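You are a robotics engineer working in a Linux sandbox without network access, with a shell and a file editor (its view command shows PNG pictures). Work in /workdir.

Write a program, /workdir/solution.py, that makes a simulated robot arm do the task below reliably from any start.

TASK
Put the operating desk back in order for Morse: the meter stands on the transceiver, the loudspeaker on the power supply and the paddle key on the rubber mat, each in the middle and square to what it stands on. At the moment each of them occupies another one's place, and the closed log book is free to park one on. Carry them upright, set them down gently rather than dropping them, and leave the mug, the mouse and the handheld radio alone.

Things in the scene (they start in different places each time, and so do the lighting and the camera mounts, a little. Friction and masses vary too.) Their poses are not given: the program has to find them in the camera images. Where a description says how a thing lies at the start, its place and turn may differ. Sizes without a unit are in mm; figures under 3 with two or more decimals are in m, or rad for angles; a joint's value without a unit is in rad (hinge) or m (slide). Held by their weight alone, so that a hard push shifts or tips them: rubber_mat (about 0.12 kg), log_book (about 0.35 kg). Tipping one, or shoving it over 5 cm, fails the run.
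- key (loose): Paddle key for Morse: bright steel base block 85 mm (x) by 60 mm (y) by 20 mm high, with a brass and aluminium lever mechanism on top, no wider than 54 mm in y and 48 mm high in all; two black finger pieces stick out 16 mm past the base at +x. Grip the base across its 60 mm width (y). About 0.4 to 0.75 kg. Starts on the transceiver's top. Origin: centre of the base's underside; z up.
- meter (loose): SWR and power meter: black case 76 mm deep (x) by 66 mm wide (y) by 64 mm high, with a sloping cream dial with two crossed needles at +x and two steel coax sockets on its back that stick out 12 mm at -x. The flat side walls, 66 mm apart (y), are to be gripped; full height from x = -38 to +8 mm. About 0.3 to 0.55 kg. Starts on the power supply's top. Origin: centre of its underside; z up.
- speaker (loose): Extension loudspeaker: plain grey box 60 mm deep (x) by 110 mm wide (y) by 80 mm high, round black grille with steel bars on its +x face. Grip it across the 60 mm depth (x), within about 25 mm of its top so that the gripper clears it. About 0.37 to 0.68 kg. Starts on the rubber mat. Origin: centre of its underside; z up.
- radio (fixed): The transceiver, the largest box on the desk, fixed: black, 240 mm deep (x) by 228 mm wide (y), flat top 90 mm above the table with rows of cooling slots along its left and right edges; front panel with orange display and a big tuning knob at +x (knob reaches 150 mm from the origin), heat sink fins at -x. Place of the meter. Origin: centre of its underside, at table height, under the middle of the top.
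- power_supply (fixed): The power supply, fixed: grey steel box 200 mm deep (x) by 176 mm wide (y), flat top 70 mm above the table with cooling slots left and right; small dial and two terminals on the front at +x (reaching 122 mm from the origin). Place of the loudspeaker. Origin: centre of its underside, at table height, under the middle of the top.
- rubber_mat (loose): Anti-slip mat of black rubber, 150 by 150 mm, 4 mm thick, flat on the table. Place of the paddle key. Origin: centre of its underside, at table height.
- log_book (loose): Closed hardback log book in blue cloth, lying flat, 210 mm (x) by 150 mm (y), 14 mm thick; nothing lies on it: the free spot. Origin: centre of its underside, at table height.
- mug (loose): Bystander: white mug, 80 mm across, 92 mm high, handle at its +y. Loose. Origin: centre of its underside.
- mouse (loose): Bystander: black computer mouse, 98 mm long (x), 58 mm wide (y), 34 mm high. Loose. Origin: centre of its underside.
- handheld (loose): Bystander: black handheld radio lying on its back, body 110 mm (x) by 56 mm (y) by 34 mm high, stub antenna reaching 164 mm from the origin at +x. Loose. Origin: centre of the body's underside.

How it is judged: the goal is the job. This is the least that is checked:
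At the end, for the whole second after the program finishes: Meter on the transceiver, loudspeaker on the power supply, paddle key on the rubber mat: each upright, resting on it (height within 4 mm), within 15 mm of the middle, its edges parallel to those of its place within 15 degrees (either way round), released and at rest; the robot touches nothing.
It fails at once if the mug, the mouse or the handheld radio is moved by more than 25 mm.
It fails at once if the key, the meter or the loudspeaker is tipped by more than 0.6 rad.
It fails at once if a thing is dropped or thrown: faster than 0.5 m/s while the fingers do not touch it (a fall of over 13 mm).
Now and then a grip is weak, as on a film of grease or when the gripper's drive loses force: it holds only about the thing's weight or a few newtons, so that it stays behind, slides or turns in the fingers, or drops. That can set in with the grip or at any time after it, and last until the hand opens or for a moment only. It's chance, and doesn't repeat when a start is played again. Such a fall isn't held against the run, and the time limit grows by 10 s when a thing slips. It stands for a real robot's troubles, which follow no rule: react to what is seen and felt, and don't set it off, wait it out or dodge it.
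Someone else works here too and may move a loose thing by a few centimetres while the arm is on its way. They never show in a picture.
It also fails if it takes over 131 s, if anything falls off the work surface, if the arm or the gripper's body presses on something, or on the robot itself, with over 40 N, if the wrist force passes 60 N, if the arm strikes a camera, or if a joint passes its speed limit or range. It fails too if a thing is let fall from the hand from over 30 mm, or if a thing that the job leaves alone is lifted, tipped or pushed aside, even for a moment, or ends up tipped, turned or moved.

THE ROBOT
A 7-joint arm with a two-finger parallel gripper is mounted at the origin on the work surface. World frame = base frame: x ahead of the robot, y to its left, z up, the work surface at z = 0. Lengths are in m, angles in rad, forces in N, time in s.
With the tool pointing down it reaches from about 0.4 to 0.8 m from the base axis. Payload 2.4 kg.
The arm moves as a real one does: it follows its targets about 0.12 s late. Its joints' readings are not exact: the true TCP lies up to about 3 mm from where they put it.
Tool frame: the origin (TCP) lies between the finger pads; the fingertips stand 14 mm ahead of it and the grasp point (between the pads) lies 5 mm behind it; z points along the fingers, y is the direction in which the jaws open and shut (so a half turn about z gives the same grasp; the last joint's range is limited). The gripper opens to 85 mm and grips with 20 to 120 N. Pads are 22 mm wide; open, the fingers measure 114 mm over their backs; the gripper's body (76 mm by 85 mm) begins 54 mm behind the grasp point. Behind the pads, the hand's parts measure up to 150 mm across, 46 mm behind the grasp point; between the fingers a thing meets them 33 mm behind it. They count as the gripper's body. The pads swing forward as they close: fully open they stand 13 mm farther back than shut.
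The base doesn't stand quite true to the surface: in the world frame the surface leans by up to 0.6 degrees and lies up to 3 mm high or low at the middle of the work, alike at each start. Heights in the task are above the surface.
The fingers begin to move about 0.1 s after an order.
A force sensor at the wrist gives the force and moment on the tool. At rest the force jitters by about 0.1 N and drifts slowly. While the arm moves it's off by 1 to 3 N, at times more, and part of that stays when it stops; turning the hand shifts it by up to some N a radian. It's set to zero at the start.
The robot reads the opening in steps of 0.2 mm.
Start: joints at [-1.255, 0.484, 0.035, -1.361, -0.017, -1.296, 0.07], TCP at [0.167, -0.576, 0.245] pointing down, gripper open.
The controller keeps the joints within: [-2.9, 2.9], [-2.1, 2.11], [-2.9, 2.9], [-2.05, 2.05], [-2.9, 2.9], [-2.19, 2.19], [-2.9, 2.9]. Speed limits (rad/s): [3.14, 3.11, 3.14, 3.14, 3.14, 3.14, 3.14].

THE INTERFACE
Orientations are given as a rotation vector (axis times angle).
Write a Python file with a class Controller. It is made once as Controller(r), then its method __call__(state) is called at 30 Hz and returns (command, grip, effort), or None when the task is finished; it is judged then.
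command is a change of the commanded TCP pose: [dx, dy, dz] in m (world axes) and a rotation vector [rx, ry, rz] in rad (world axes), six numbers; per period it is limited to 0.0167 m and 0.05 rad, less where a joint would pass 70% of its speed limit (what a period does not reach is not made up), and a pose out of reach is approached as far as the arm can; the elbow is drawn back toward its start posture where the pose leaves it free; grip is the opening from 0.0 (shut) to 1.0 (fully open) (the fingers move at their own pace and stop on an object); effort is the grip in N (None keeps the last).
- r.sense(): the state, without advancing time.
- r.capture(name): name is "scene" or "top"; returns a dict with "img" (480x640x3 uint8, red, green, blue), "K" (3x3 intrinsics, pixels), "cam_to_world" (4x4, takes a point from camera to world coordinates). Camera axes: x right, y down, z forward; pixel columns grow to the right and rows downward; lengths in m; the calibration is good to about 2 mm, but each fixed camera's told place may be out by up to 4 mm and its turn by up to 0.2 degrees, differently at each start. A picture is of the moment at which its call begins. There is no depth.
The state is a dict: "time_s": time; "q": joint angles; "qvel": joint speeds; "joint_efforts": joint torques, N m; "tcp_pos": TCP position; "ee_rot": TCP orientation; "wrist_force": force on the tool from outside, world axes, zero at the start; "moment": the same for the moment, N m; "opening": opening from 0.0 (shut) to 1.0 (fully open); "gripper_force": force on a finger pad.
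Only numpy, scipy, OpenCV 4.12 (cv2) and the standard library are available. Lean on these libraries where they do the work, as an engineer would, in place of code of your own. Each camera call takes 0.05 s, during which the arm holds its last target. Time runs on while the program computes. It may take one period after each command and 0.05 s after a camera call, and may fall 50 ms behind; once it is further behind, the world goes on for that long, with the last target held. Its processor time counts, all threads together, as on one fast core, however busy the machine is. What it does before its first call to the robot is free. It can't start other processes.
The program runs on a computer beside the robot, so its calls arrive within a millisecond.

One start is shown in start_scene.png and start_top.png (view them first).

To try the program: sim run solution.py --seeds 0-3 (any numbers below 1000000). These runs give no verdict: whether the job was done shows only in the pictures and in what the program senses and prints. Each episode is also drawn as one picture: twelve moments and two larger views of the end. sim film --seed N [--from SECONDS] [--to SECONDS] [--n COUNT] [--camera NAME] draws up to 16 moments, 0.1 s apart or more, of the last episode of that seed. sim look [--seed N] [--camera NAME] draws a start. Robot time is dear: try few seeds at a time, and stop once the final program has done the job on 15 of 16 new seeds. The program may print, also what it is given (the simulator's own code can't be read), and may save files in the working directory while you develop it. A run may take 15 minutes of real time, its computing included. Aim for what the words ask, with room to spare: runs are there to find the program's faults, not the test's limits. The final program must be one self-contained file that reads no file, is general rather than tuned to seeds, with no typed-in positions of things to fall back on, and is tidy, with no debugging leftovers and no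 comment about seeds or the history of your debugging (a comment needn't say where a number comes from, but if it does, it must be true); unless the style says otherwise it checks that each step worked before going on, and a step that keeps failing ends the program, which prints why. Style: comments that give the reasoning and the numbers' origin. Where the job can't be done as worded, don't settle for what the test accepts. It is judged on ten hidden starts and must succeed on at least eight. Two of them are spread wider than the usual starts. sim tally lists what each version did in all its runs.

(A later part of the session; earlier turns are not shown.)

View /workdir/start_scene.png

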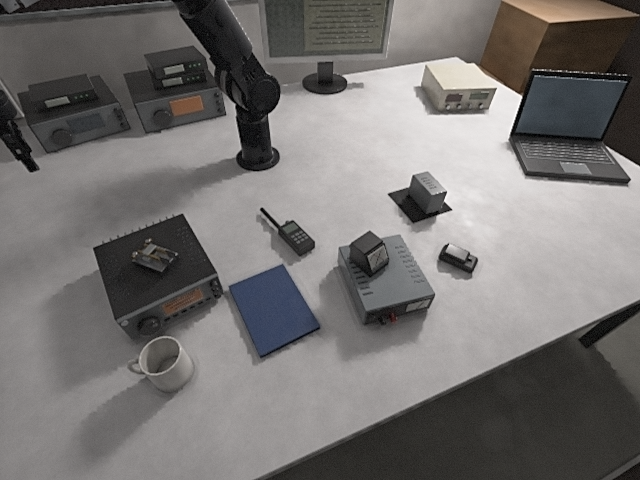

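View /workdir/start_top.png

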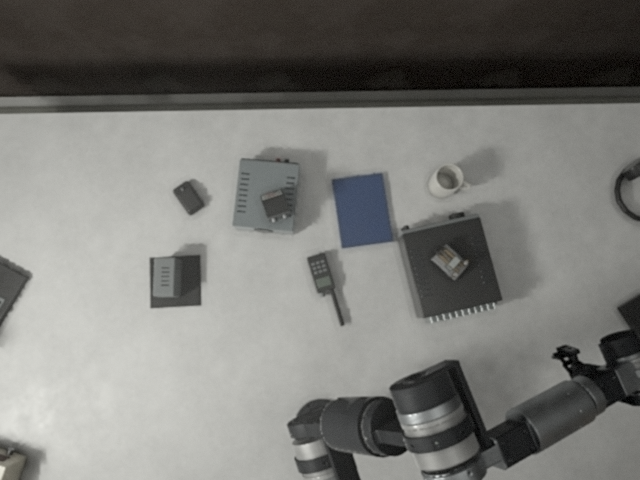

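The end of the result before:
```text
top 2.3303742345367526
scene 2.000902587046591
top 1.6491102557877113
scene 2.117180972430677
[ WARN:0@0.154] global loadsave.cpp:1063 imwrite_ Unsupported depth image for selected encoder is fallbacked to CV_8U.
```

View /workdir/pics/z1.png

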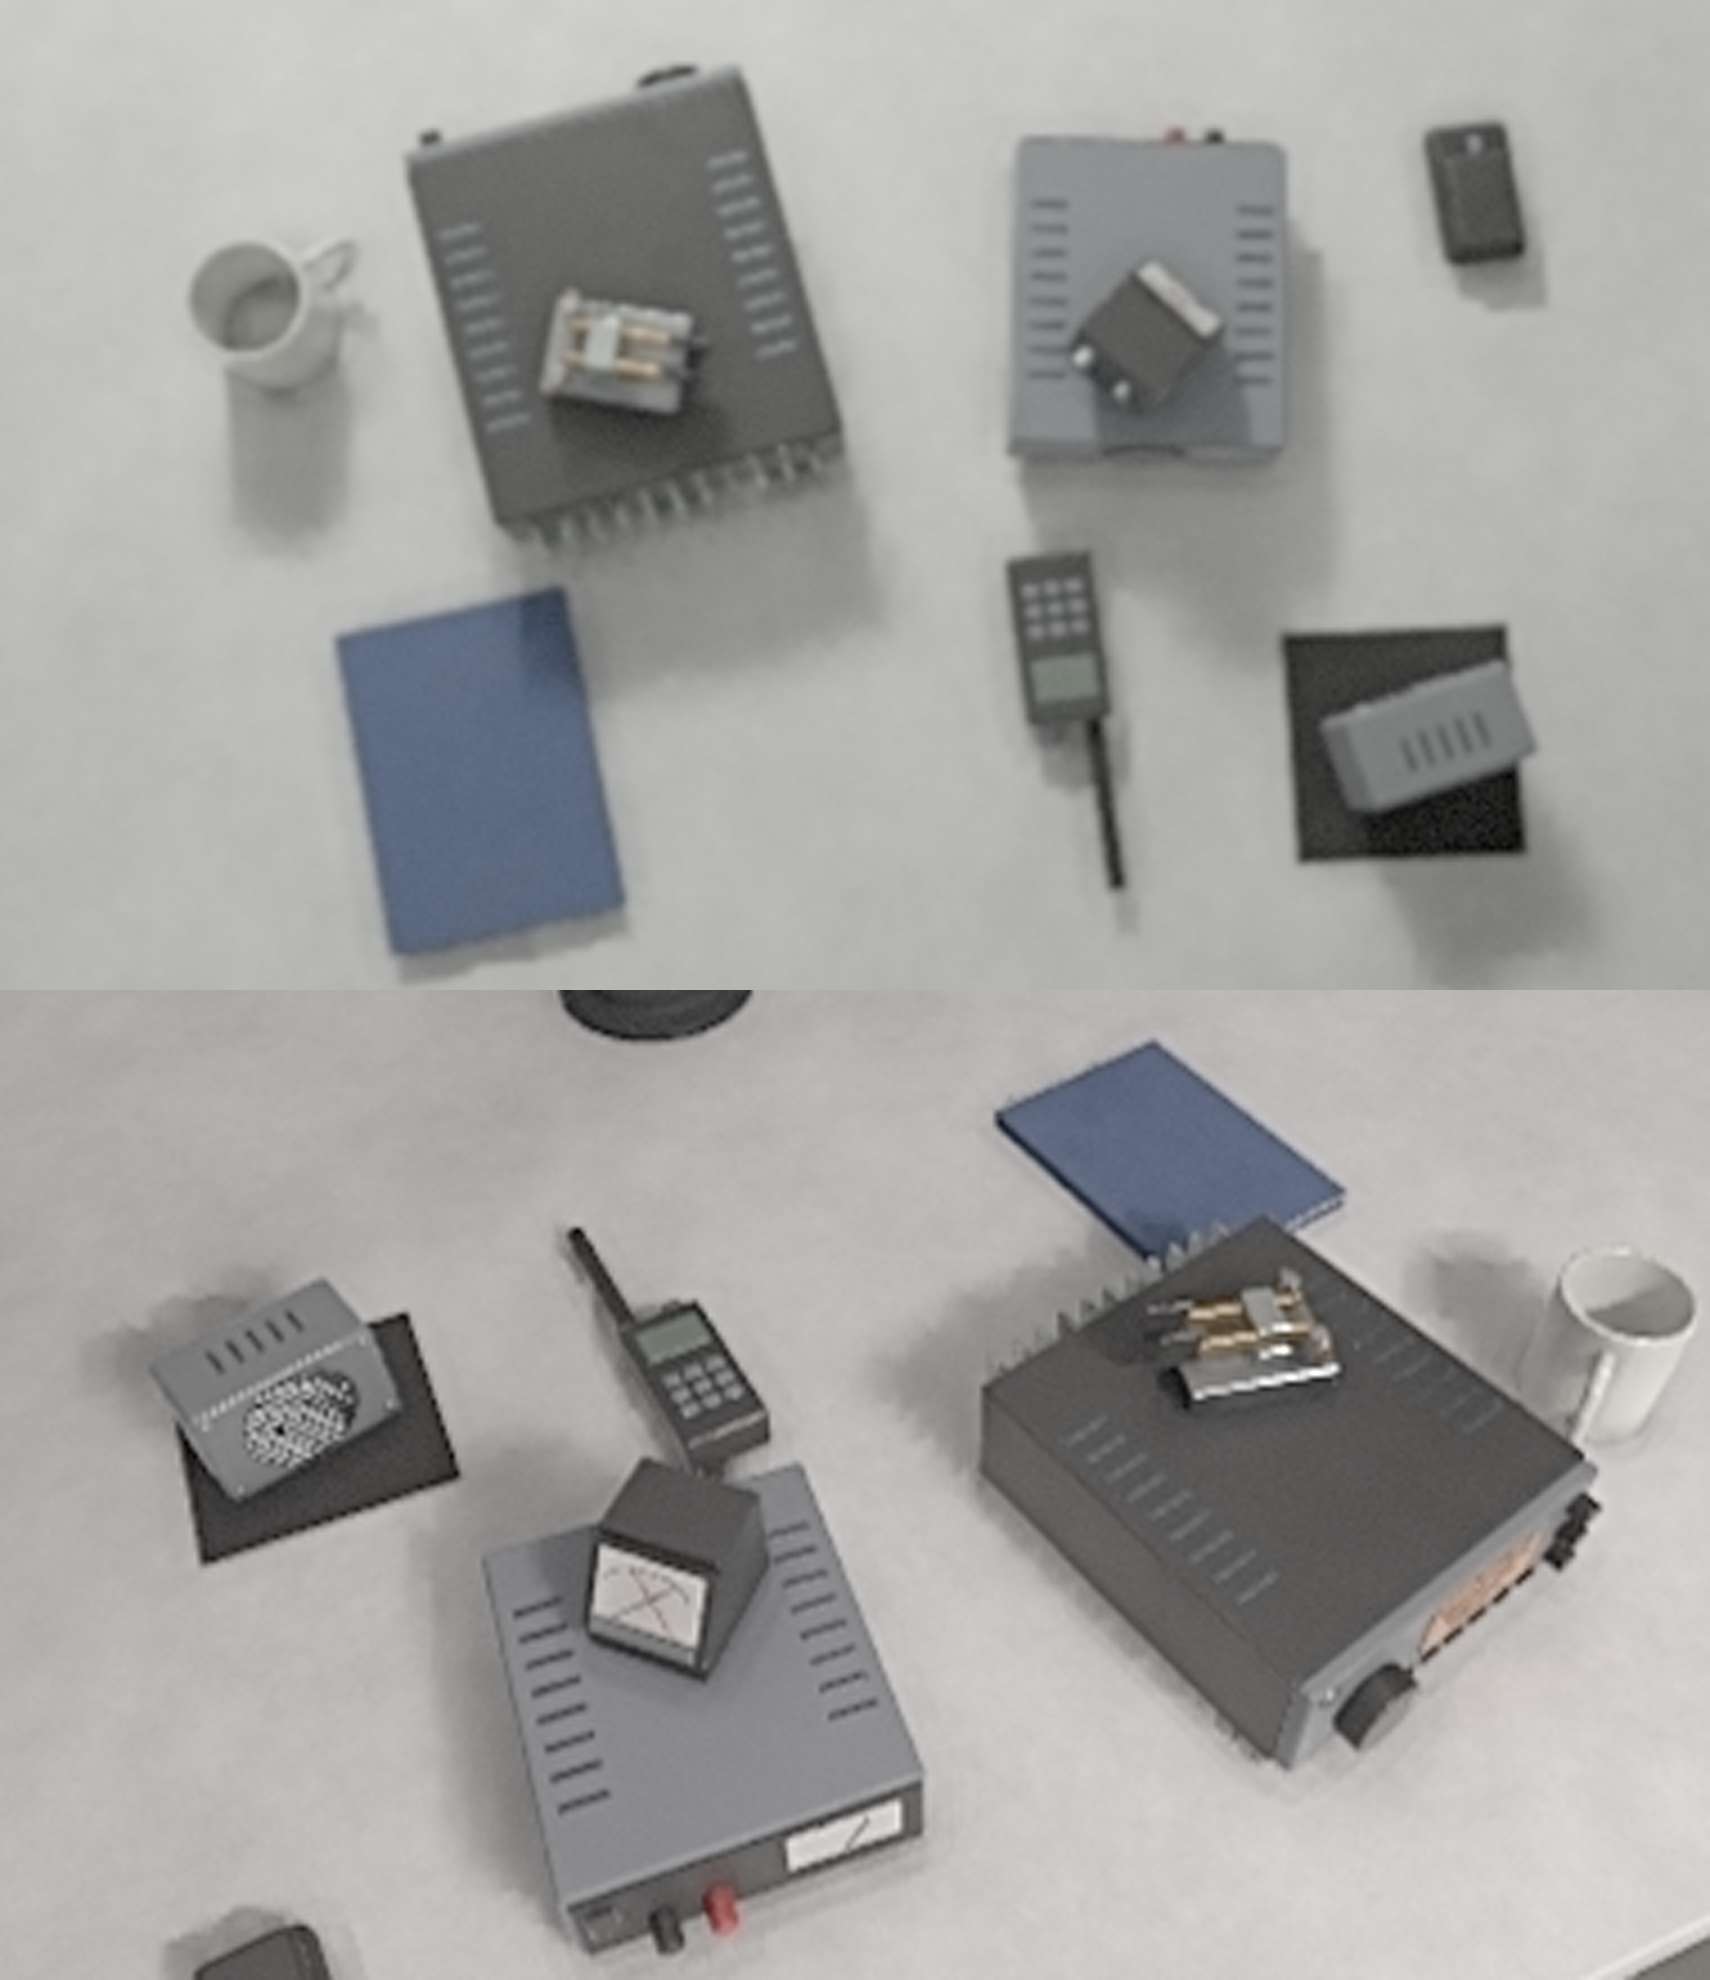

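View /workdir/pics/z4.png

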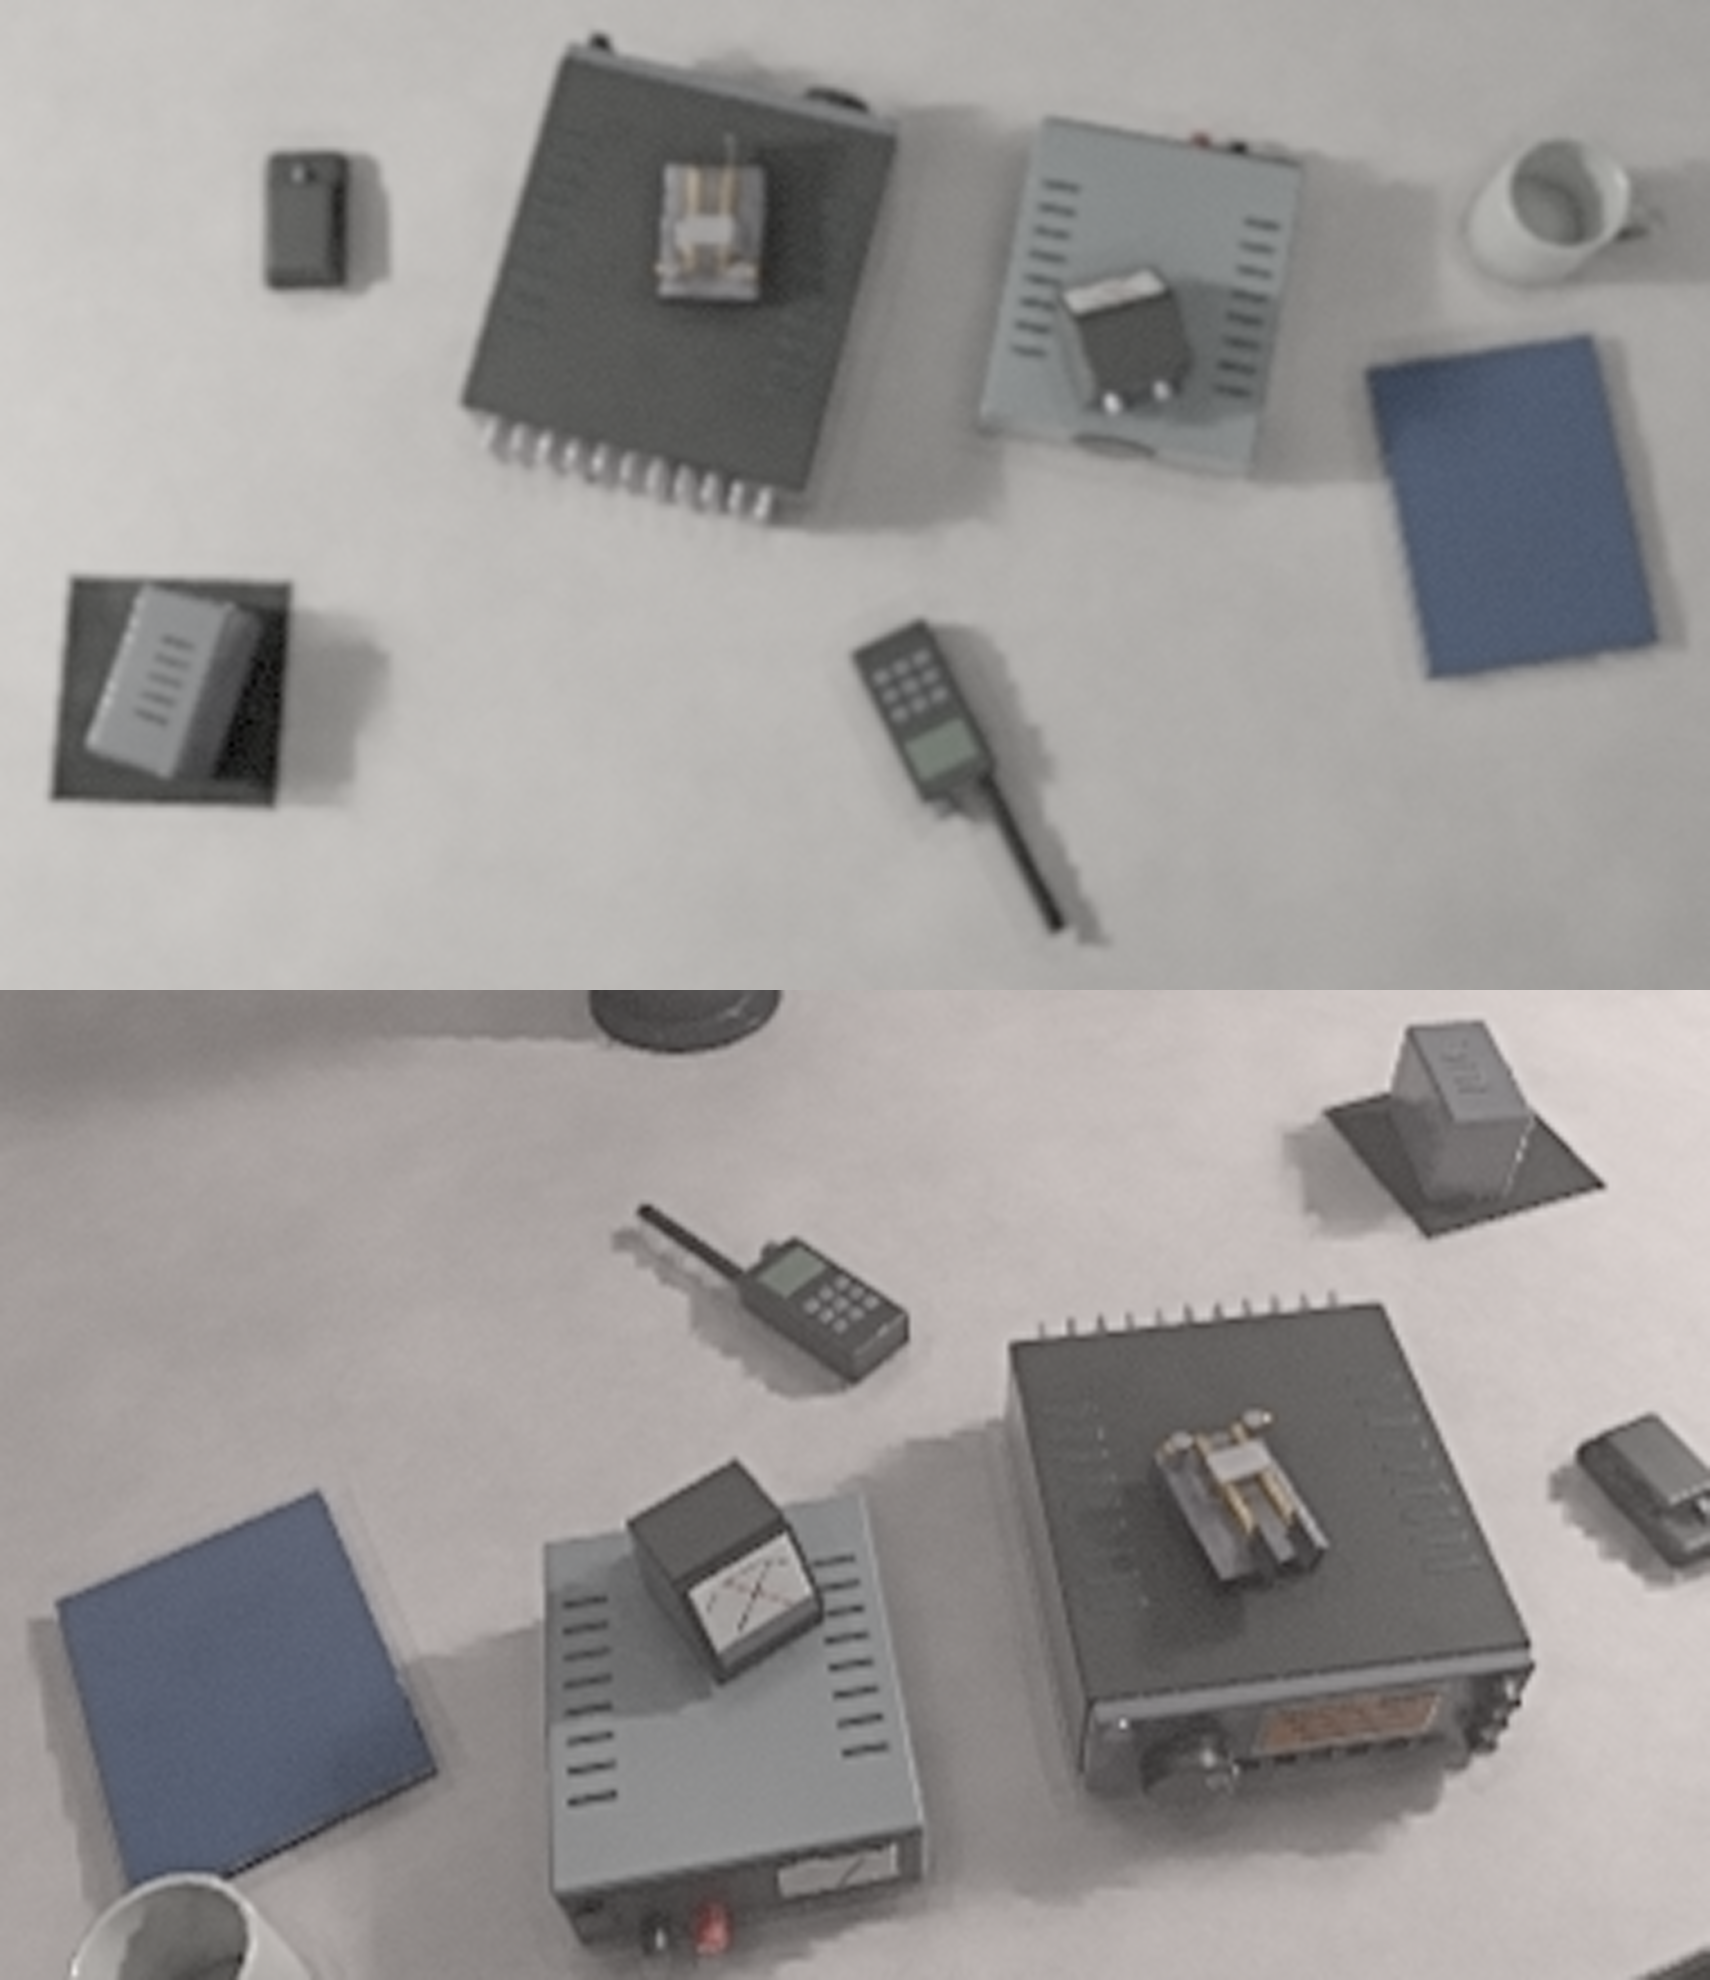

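```bash
cd /workdir; cat > probe.py <<'E'
import numpy as np, pickle
from scipy.spatial.transform import Rotation as Rot
def down(yaw): return Rot.from_euler('z',yaw)*Rot.from_euler('x',np.pi)
class Controller:
    def __init__(s, r):
        s.r=r; s.st=r.sense(); s.p=np.array(s.st['tcp_pos']); s.R=Rot.from_rotvec(s.st['ee_rot']); s.grip=1.; s.log=[]; s.g=s.run(); s.im=[]
    def step(s,p=None,R=None):
        p=s.p if p is None else p; R=s.R if R is None else R
        c=np.r_[p-s.p,(R*s.R.inv()).as_rotvec()]; s.p=np.array(p); s.R=R
        yield c
    def wait(s,n):
        for _ in range(n): yield from s.step()
    def move(s,p,yaw,v=.3):
        p=np.array(p);p0=s.p;R0=s.R;rv=(down(yaw)*R0.inv()).as_rotvec()
        n=int(30*max(1.57*np.linalg.norm(p-p0)/v,1.57*np.linalg.norm(rv)/1.2,.4))
        for i in range(1,n+1):
            a=.5-.5*np.cos(np.pi*i/n); yield from s.step(p0+a*(p-p0),Rot.from_rotvec(a*rv)*R0)
        yield from s.wait(10)
        print('t %.1f'%s.st['time_s'],'err',(s.st['tcp_pos']-p)*1e3,(Rot.from_rotvec(s.st['ee_rot'])*s.R.inv()).as_rotvec(),'q',s.st['q'],'F',s.st['wrist_force'])
    def snap(s): s.im.append((s.st,s.r.capture('top'),s.r.capture('scene')))
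    def touch(s):
        f0=s.st['wrist_force'][2]
        while s.st['wrist_force'][2]-f0<4 and s.p[2]>-.02: yield from s.step(s.p+[0,0,-.0003])
        print('TOUCH',s.st['tcp_pos'],s.p,s.st['opening']); yield from s.wait(8); print('   F',s.st['wrist_force'][2]-f0,s.st['tcp_pos'])
    def run(s):
        np.set_printoptions(precision=4,suppress=True,linewidth=200)
        s.grip=0.
        pts=[(0.2,-0.55,-1.2),(0.5,-0.6,-.9),(0.72,-0.15,0),(0.4,0.15,0.3),(0.75,0.28,1.2),(0.48,0.6,1.),(0.2,0.55,0.)]
        for k,(x,y,yaw) in enumerate(pts):
            yield from s.move([x,y,.25],yaw); s.snap()
            yield from s.move([x,y,.028],yaw); yield from s.touch(); s.snap()
            if k==3:
                for g in (60/85,1.):
                    yield from s.move([x,y,.022],yaw); s.grip=g; yield from s.wait(25); yield from s.touch(); s.snap()
                yield from s.move([x,y,.05],yaw)
                s.grip=0.
            yield from s.move([x,y,.25],yaw)
        pickle.dump((s.log,s.im),open('/workdir/data/probe.pkl','wb'))
    def __call__(s,st):
        s.st=st; s.log.append((st,s.p.copy(),s.R.as_rotvec(),s.grip))
        c=next(s.g,None)
        return None if c is None else (c,s.grip,40)
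E
python3 - <<'E'
import pickle,cv2,numpy as np
d=pickle.load(open('/workdir/data/s12.pkl','rb'))['top'][0]; im=d['img'][...,::-1].copy()
T=np.linalg.inv(d['cam_to_world'])
for p in [(0.2,-0.55),(0.5,-0.6),(0.72,-0.15),(0.4,0.15),(0.75,0.28),(0.48,0.6),(0.2,0.55),(.78,-.3),(.78,.33)]:
    h=d['K']@(T@[*p,0,1])[:3]; cv2.circle(im,(int(h[0]/h[2]),int(h[1]/h[2])),8,(0,0,255),1)
cv2.imwrite('/workdir/pics/t.png',im)
E
```

View /workdir/pics/t.png

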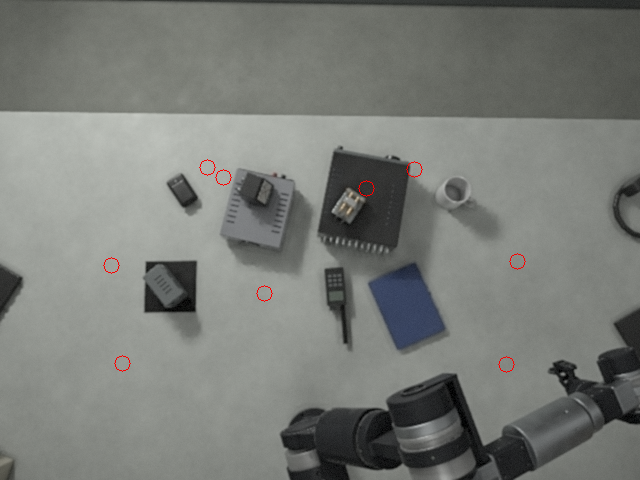

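```bash
cd /workdir; sed -i 's/(0.72,-0.15,0)/(0.72,-0.16,0)/; s/(0.75,0.28,1.2)/(0.6,0.38,0.)/; s/s.move(\[x,y,.028\],yaw)/s.move([x,y,.028+(.09 if k==2 else 0)],yaw)/' probe.py; time sim run probe.py --seeds 12
```

```text
seed 12: ran (58.52 s, 0.08 s of it while the program computed)
  peaks (forces smoothed over 0.04 s; joint_speed as a share of its limit): {'wrist_N': 21.58, 'joint_speed': 0.41}
  printed:
    t 0.7 err [ 0.9838 -0.12    1.1756] [-0.002  -0.0011  0.0019] q [-1.1982  0.4441  0.0525 -1.406  -0.0233 -1.2899  0.0543] F [-0.1325  0.0663 -0.0994]
    t 2.3 err [-0.2484 -0.1396  0.2685] [-0.0006  0.0006  0.0003] q [-1.1785  0.6984  0.0215 -1.6155 -0.0198 -0.8276  0.0517] F [-0.4073 -0.0567  0.07  ]
    TOUCH [ 0.2002 -0.5507  0.0172] [ 0.2    -0.55    0.0154] 0.0
       F 11.55815944746728 [ 0.2002 -0.5507  0.0171]
    t 5.6 err [-0.0301  0.0881 -0.0331] [-0.     -0.0002 -0.0001] q [-1.1777  0.4511  0.0207 -1.4004 -0.0093 -1.2902  0.0442] F [-0.3343 -0.0836 -0.2365]
    t 7.5 err [ 0.6243  0.3477 -1.0467] [0.0014 0.0002 0.0012] q [-0.9042  0.979   0.2894 -0.4807 -0.2402 -1.6991  0.1288] F [-0.19   -0.1783  0.2228]
    t 9.1 err [ 0.12   -0.5855  1.4167] [-0.0016 -0.0011 -0.0004] q [-0.9083  1.0814  0.1917 -0.8374 -0.1795 -1.2336  0.1434] F [-0.3087  0.1982  0.549 ]
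    TOUCH [ 0.5002 -0.6006  0.018 ] [ 0.5   -0.6    0.016] 0.0
       F 7.426538469118414 [ 0.5002 -0.6006  0.018 ]
    t 12.3 err [-0.1163 -0.0767  0.0962] [-0.0002  0.0001  0.0001] q [-0.8925  0.9843  0.2466 -0.4685 -0.2067 -1.7002  0.1194] F [-0.0608 -0.1268 -0.0337]
    t 15.2 err [-0.1154 -1.0554  0.5497] [-0.0007 -0.001  -0.0007] q [-0.293   0.7995  0.2888 -0.8181 -0.2064 -1.5447 -0.0823] F [ 0.1373 -0.5229 -0.017 ]
    t 16.3 err [-0.2827 -0.223   0.1254] [0.0001 0.0001 0.    ] q [-0.2724  0.8751  0.2087 -1.0122 -0.1673 -1.2692 -0.0868] F [ 0.4029 -0.4606  0.5477]
    TOUCH [ 0.7201 -0.1604  0.1061] [ 0.72   -0.16    0.1045] 0.0
       F 7.409712000422186 [ 0.7201 -0.1604  0.1061]
    t 19.2 err [-0.433  -0.4388 -0.4688] [ 0.0003  0.0005 -0.0004] q [-0.2508  0.8133  0.1936 -0.7941 -0.14   -1.5445 -0.1122] F [ 0.2589 -0.2152  0.0966]
    t 21.9 err [-0.6144 -0.9678  0.1079] [-0.0003 -0.0002 -0.0012] q [ 0.3593  0.0959  0.0851 -1.865  -0.0092 -1.181   0.1493] F [ 0.2805 -0.4286  0.1844]
    t 23.4 err [ 0.3069 -0.115   0.4988] [ 0.0005 -0.0013  0.0002] q [ 0.5639  0.4921 -0.1519 -2.0385  0.1236 -0.6181  0.0293] F [ 0.3839 -0.3127  0.324 ]
    TOUCH [0.4    0.1496 0.0136] [0.4    0.15   0.0121] 0.0
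       F 20.801750161345222 [0.4    0.1496 0.0136]
    t 26.3 err [-0.1966 -0.4188  0.1672] [ 0.0002 -0.0005 -0.0002] q [ 0.5771  0.5101 -0.1687 -2.0366  0.1445 -0.6053  0.0114] F [ 0.5458 -0.5163  0.0748]
    TOUCH [0.4001 0.1497 0.0084] [0.4   0.15  0.007] 0.7054098360655738
       F 18.993574085303674 [0.4001 0.1497 0.0084]
    t 29.9 err [-0.1787 -0.3766  0.3255] [ 0.0003 -0.0008 -0.0002] q [ 0.5897  0.5142 -0.1842 -2.0325  0.1585 -0.6072 -0.0008] F [ 0.5213 -0.5234 -0.0903]
    TOUCH [0.4    0.1497 0.0004] [ 0.4     0.15   -0.0011] 0.9995081967213115
       F 21.43156796264059 [0.4    0.1497 0.0003]
    t 34.4 err [-0.4999 -0.4969 -0.0314] [ 0.0002 -0.0001 -0.0004] q [ 0.622   0.4654 -0.2224 -2.0145  0.1588 -0.6776 -0.0005] F [ 0.3302 -0.5131  0.1142]
    t 35.8 err [ 0.0995 -0.1512 -0.034 ] [-0.0004 -0.0003  0.0003] q [ 0.6737  0.1662 -0.2604 -1.7985  0.0455 -1.1826  0.0999] F [ 0.5647 -0.5144  0.2537]
    t 37.7 err [ 0.3622 -0.188   0.2203] [ 0.0003 -0.001  -0.0003] q [ 0.6055  0.7604  0.0157 -0.8968 -0.0113 -1.4834  0.6188] F [-0.0608 -0.4083  0.3589]
    t 39.2 err [ 0.163  -0.2895  0.4661] [-0.     -0.0011 -0.0001] q [ 0.5929  0.9299  0.0374 -1.1554 -0.0352 -1.056   0.6333] F [ 0.32   -0.424   0.3447]
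    TOUCH [0.6    0.3797 0.0135] [0.6    0.38   0.0121] 0.0
       F 13.198638048003154 [0.6001 0.3797 0.0134]
    t 42.9 err [-0.2331 -0.5339  0.1139] [-0.0005 -0.0004  0.    ] q [ 0.5575  0.7399  0.1189 -0.9255 -0.081  -1.48    0.6534] F [ 0.1655 -0.5179 -0.1032]
    t 44.6 err [ 0.6869 -0.9571  1.0644] [ 0.0008 -0.0016 -0.0008] q [ 0.831   0.905   0.3396 -0.6208 -0.2667 -1.6405  0.0277] F [ 0.9029 -0.1743  0.4285]
    t 46.1 err [-0.3047 -0.6722  0.5063] [ 0.0001 -0.0002  0.0001] q [ 0.8475  1.0407  0.215  -0.9233 -0.1994 -1.1946  0.032 ] F [ 0.77   -0.4559  0.1753]
    TOUCH [0.48   0.5997 0.0128] [0.48   0.6    0.0112] 0.0
       F 6.960794943389238 [0.48   0.5997 0.0128]
    t 49.9 err [-0.0134 -0.6062  0.2745] [ 0.0004 -0.0003 -0.0003] q [ 0.8717  0.9226  0.2263 -0.5883 -0.1804 -1.6416 -0.0023] F [ 0.7006 -0.2877  0.3369]
    t 51.7 err [-0.0546 -0.2902  0.083 ] [-0.0006 -0.0004 -0.0004] q [ 1.3204  0.4671 -0.0583 -1.3826  0.0267 -1.2931  1.2621] F [ 0.2909 -0.3519  0.193 ]
    t 53.3 err [-0.0149 -0.0601  0.5635] [ 0.0006 -0.0006 -0.0005] q [ 1.3021  0.7087 -0.0307 -1.6018  0.0264 -0.8307  1.2621] F [ 0.2121 -0.4579  0.2557]
    TOUCH [0.2    0.5497 0.0123] [0.2    0.55   0.0109] 0.0
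       F 14.286007094672343 [0.2    0.5497 0.0123]
    t 57.1 err [-0.0797 -0.8051 -0.214 ] [-0.0012 -0.0005 -0.0001] q [ 1.279   0.4539  0.0027 -1.398  -0.0021 -1.2907  1.2827] F [ 0.0677 -0.1537  0.0889]
seed 12 drawn, picture: /workdir/pics/film_27_12.png
1 run

real	0m37.942s
user	0m0.024s
sys	0m0.012s
```

```bash
cd /workdir; cat > fk.py <<'E'
import pickle,numpy as np,cv2
from scipy.spatial.transform import Rotation as R
log,im=pickle.load(open('data/probe.pkl','rb'))
np.set_printoptions(precision=4,suppress=True,linewidth=200)
Q=np.array([l[0]['q'] for l in log]);P=np.array([l[0]['tcp_pos'] for l in log]);E=R.from_rotvec([l[0]['ee_rot'] for l in log])
import itertools
for sg in itertools.product((1,-1),repeat=2):
    ax='zyzyzyz'; s=[1,1,1,sg[0],1,sg[1],1]
    Rs=[R.from_euler('z',Q[:,0])]
    for i in range(1,7): Rs.append(Rs[-1]*R.from_euler(ax[i],s[i]*Q[:,i]))
    d=(Rs[-1].inv()*E).as_rotvec(); 
    A=np.concatenate([np.tile([[0],[0],[1.]],(len(Q),1,1))]+[Rs[i].as_matrix()[:,:,[0,2]] for i in (2,4,6)],2).reshape(-1,7)
    x,res,*_=np.linalg.lstsq(A,P.ravel(),rcond=None); print(sg,x,np.sqrt(res/len(A)),np.abs(d).std(0))
pts=np.array([(0.2,-0.55,3.2),(0.5,-0.6,4.0),(0.72,-0.16,2.1),(0.4,0.15,-.4),(0.6,0.38,-.5),(0.48,.6,-1.2),(0.2,.55,-1.7)])
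A=np.c_[np.ones(7),pts[:,:2]];x=np.linalg.lstsq(A,pts[:,2],rcond=None)[0];print(x,A@x-pts[:,2])
F=np.array([l[0]['wrist_force'] for l in log]);M=np.array([l[0]['moment'] for l in log])
print(np.percentile(np.abs(F),[50,80,90],axis=0),np.percentile(np.abs(M),[50,80,90],axis=0))
for l in log[840:870:2]: print(l[0]['time_s'],l[3],l[0]['opening'],l[0]['gripper_force'])
t=[]
for k in (4,5,6,10,11,12): t.append(np.hstack([im[k][1]['img'],im[k][2]['img']])[...,::-1])
cv2.imwrite('pics/t.png',np.hstack([np.vstack(t[:3]),np.vstack(t[3:])]))
E
python3 fk.py
```

View /workdir/pics/t.png

```text
(1, 1) [-0.183   0.5775  0.7547 -0.119   0.3048 -0.0271  0.0874] [0.0489] [0.7128 0.5565 0.4652]
(1, -1) [-0.2162  0.4845  0.8033 -0.3086  0.1714 -0.0336  0.1306] [0.0478] [0.6276 0.8972 0.6983]
(-1, 1) [-0.0411 -0.0332  0.47    0.0406  0.4568 -0.0365 -0.0039] [0.0175] [0.7429 0.8284 0.8636]
(-1, -1) [ 1.5035 -0.0368  0.4641  0.0156  0.394  -0.0332  1.5721] [0.0174] [0. 0. 0.]
[ 0.3815  1.4457 -4.4643] [-0.074  -0.2171  0.0366  0.6901  0.0524 -0.4032 -0.0848]
[[0.4308 0.3999 0.3534]
 [0.8187 0.6812 0.8478]
 [1.2065 1.0621 1.3374]] [[0.0258 0.0206 0.0137]
 [0.0393 0.0406 0.0213]
 [0.0511 0.056  0.0251]]
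28.8 0.7058823529411765 0.7054098360655738 5.974550067912787
28.8667 0.7058823529411765 0.7054098360655738 9.769835884217173
28.9333 0.7058823529411765 0.7054098360655738 9.544483812642284
29.0 0.7058823529411765 0.7054098360655738 9.475897175143473
29.0667 0.7058823529411765 0.7054098360655738 9.477840783947613
29.2333 0.7058823529411765 0.7054098360655738 9.443556004262064
29.3 0.7058823529411765 0.7054098360655738 7.586732504423708
29.3667 0.7058823529411765 0.7054098360655738 0.0
29.4333 0.7058823529411765 0.7054098360655738 0.0
29.5 0.7058823529411765 0.7054098360655738 0.0
29.5667 0.7058823529411765 0.7054098360655738 0.0
29.6333 0.7058823529411765 0.7054098360655738 0.0
29.7 0.7058823529411765 0.7054098360655738 0.0
29.7667 0.7058823529411765 0.7054098360655738 0.0
29.8333 0.7058823529411765 0.7054098360655738 0.0
```

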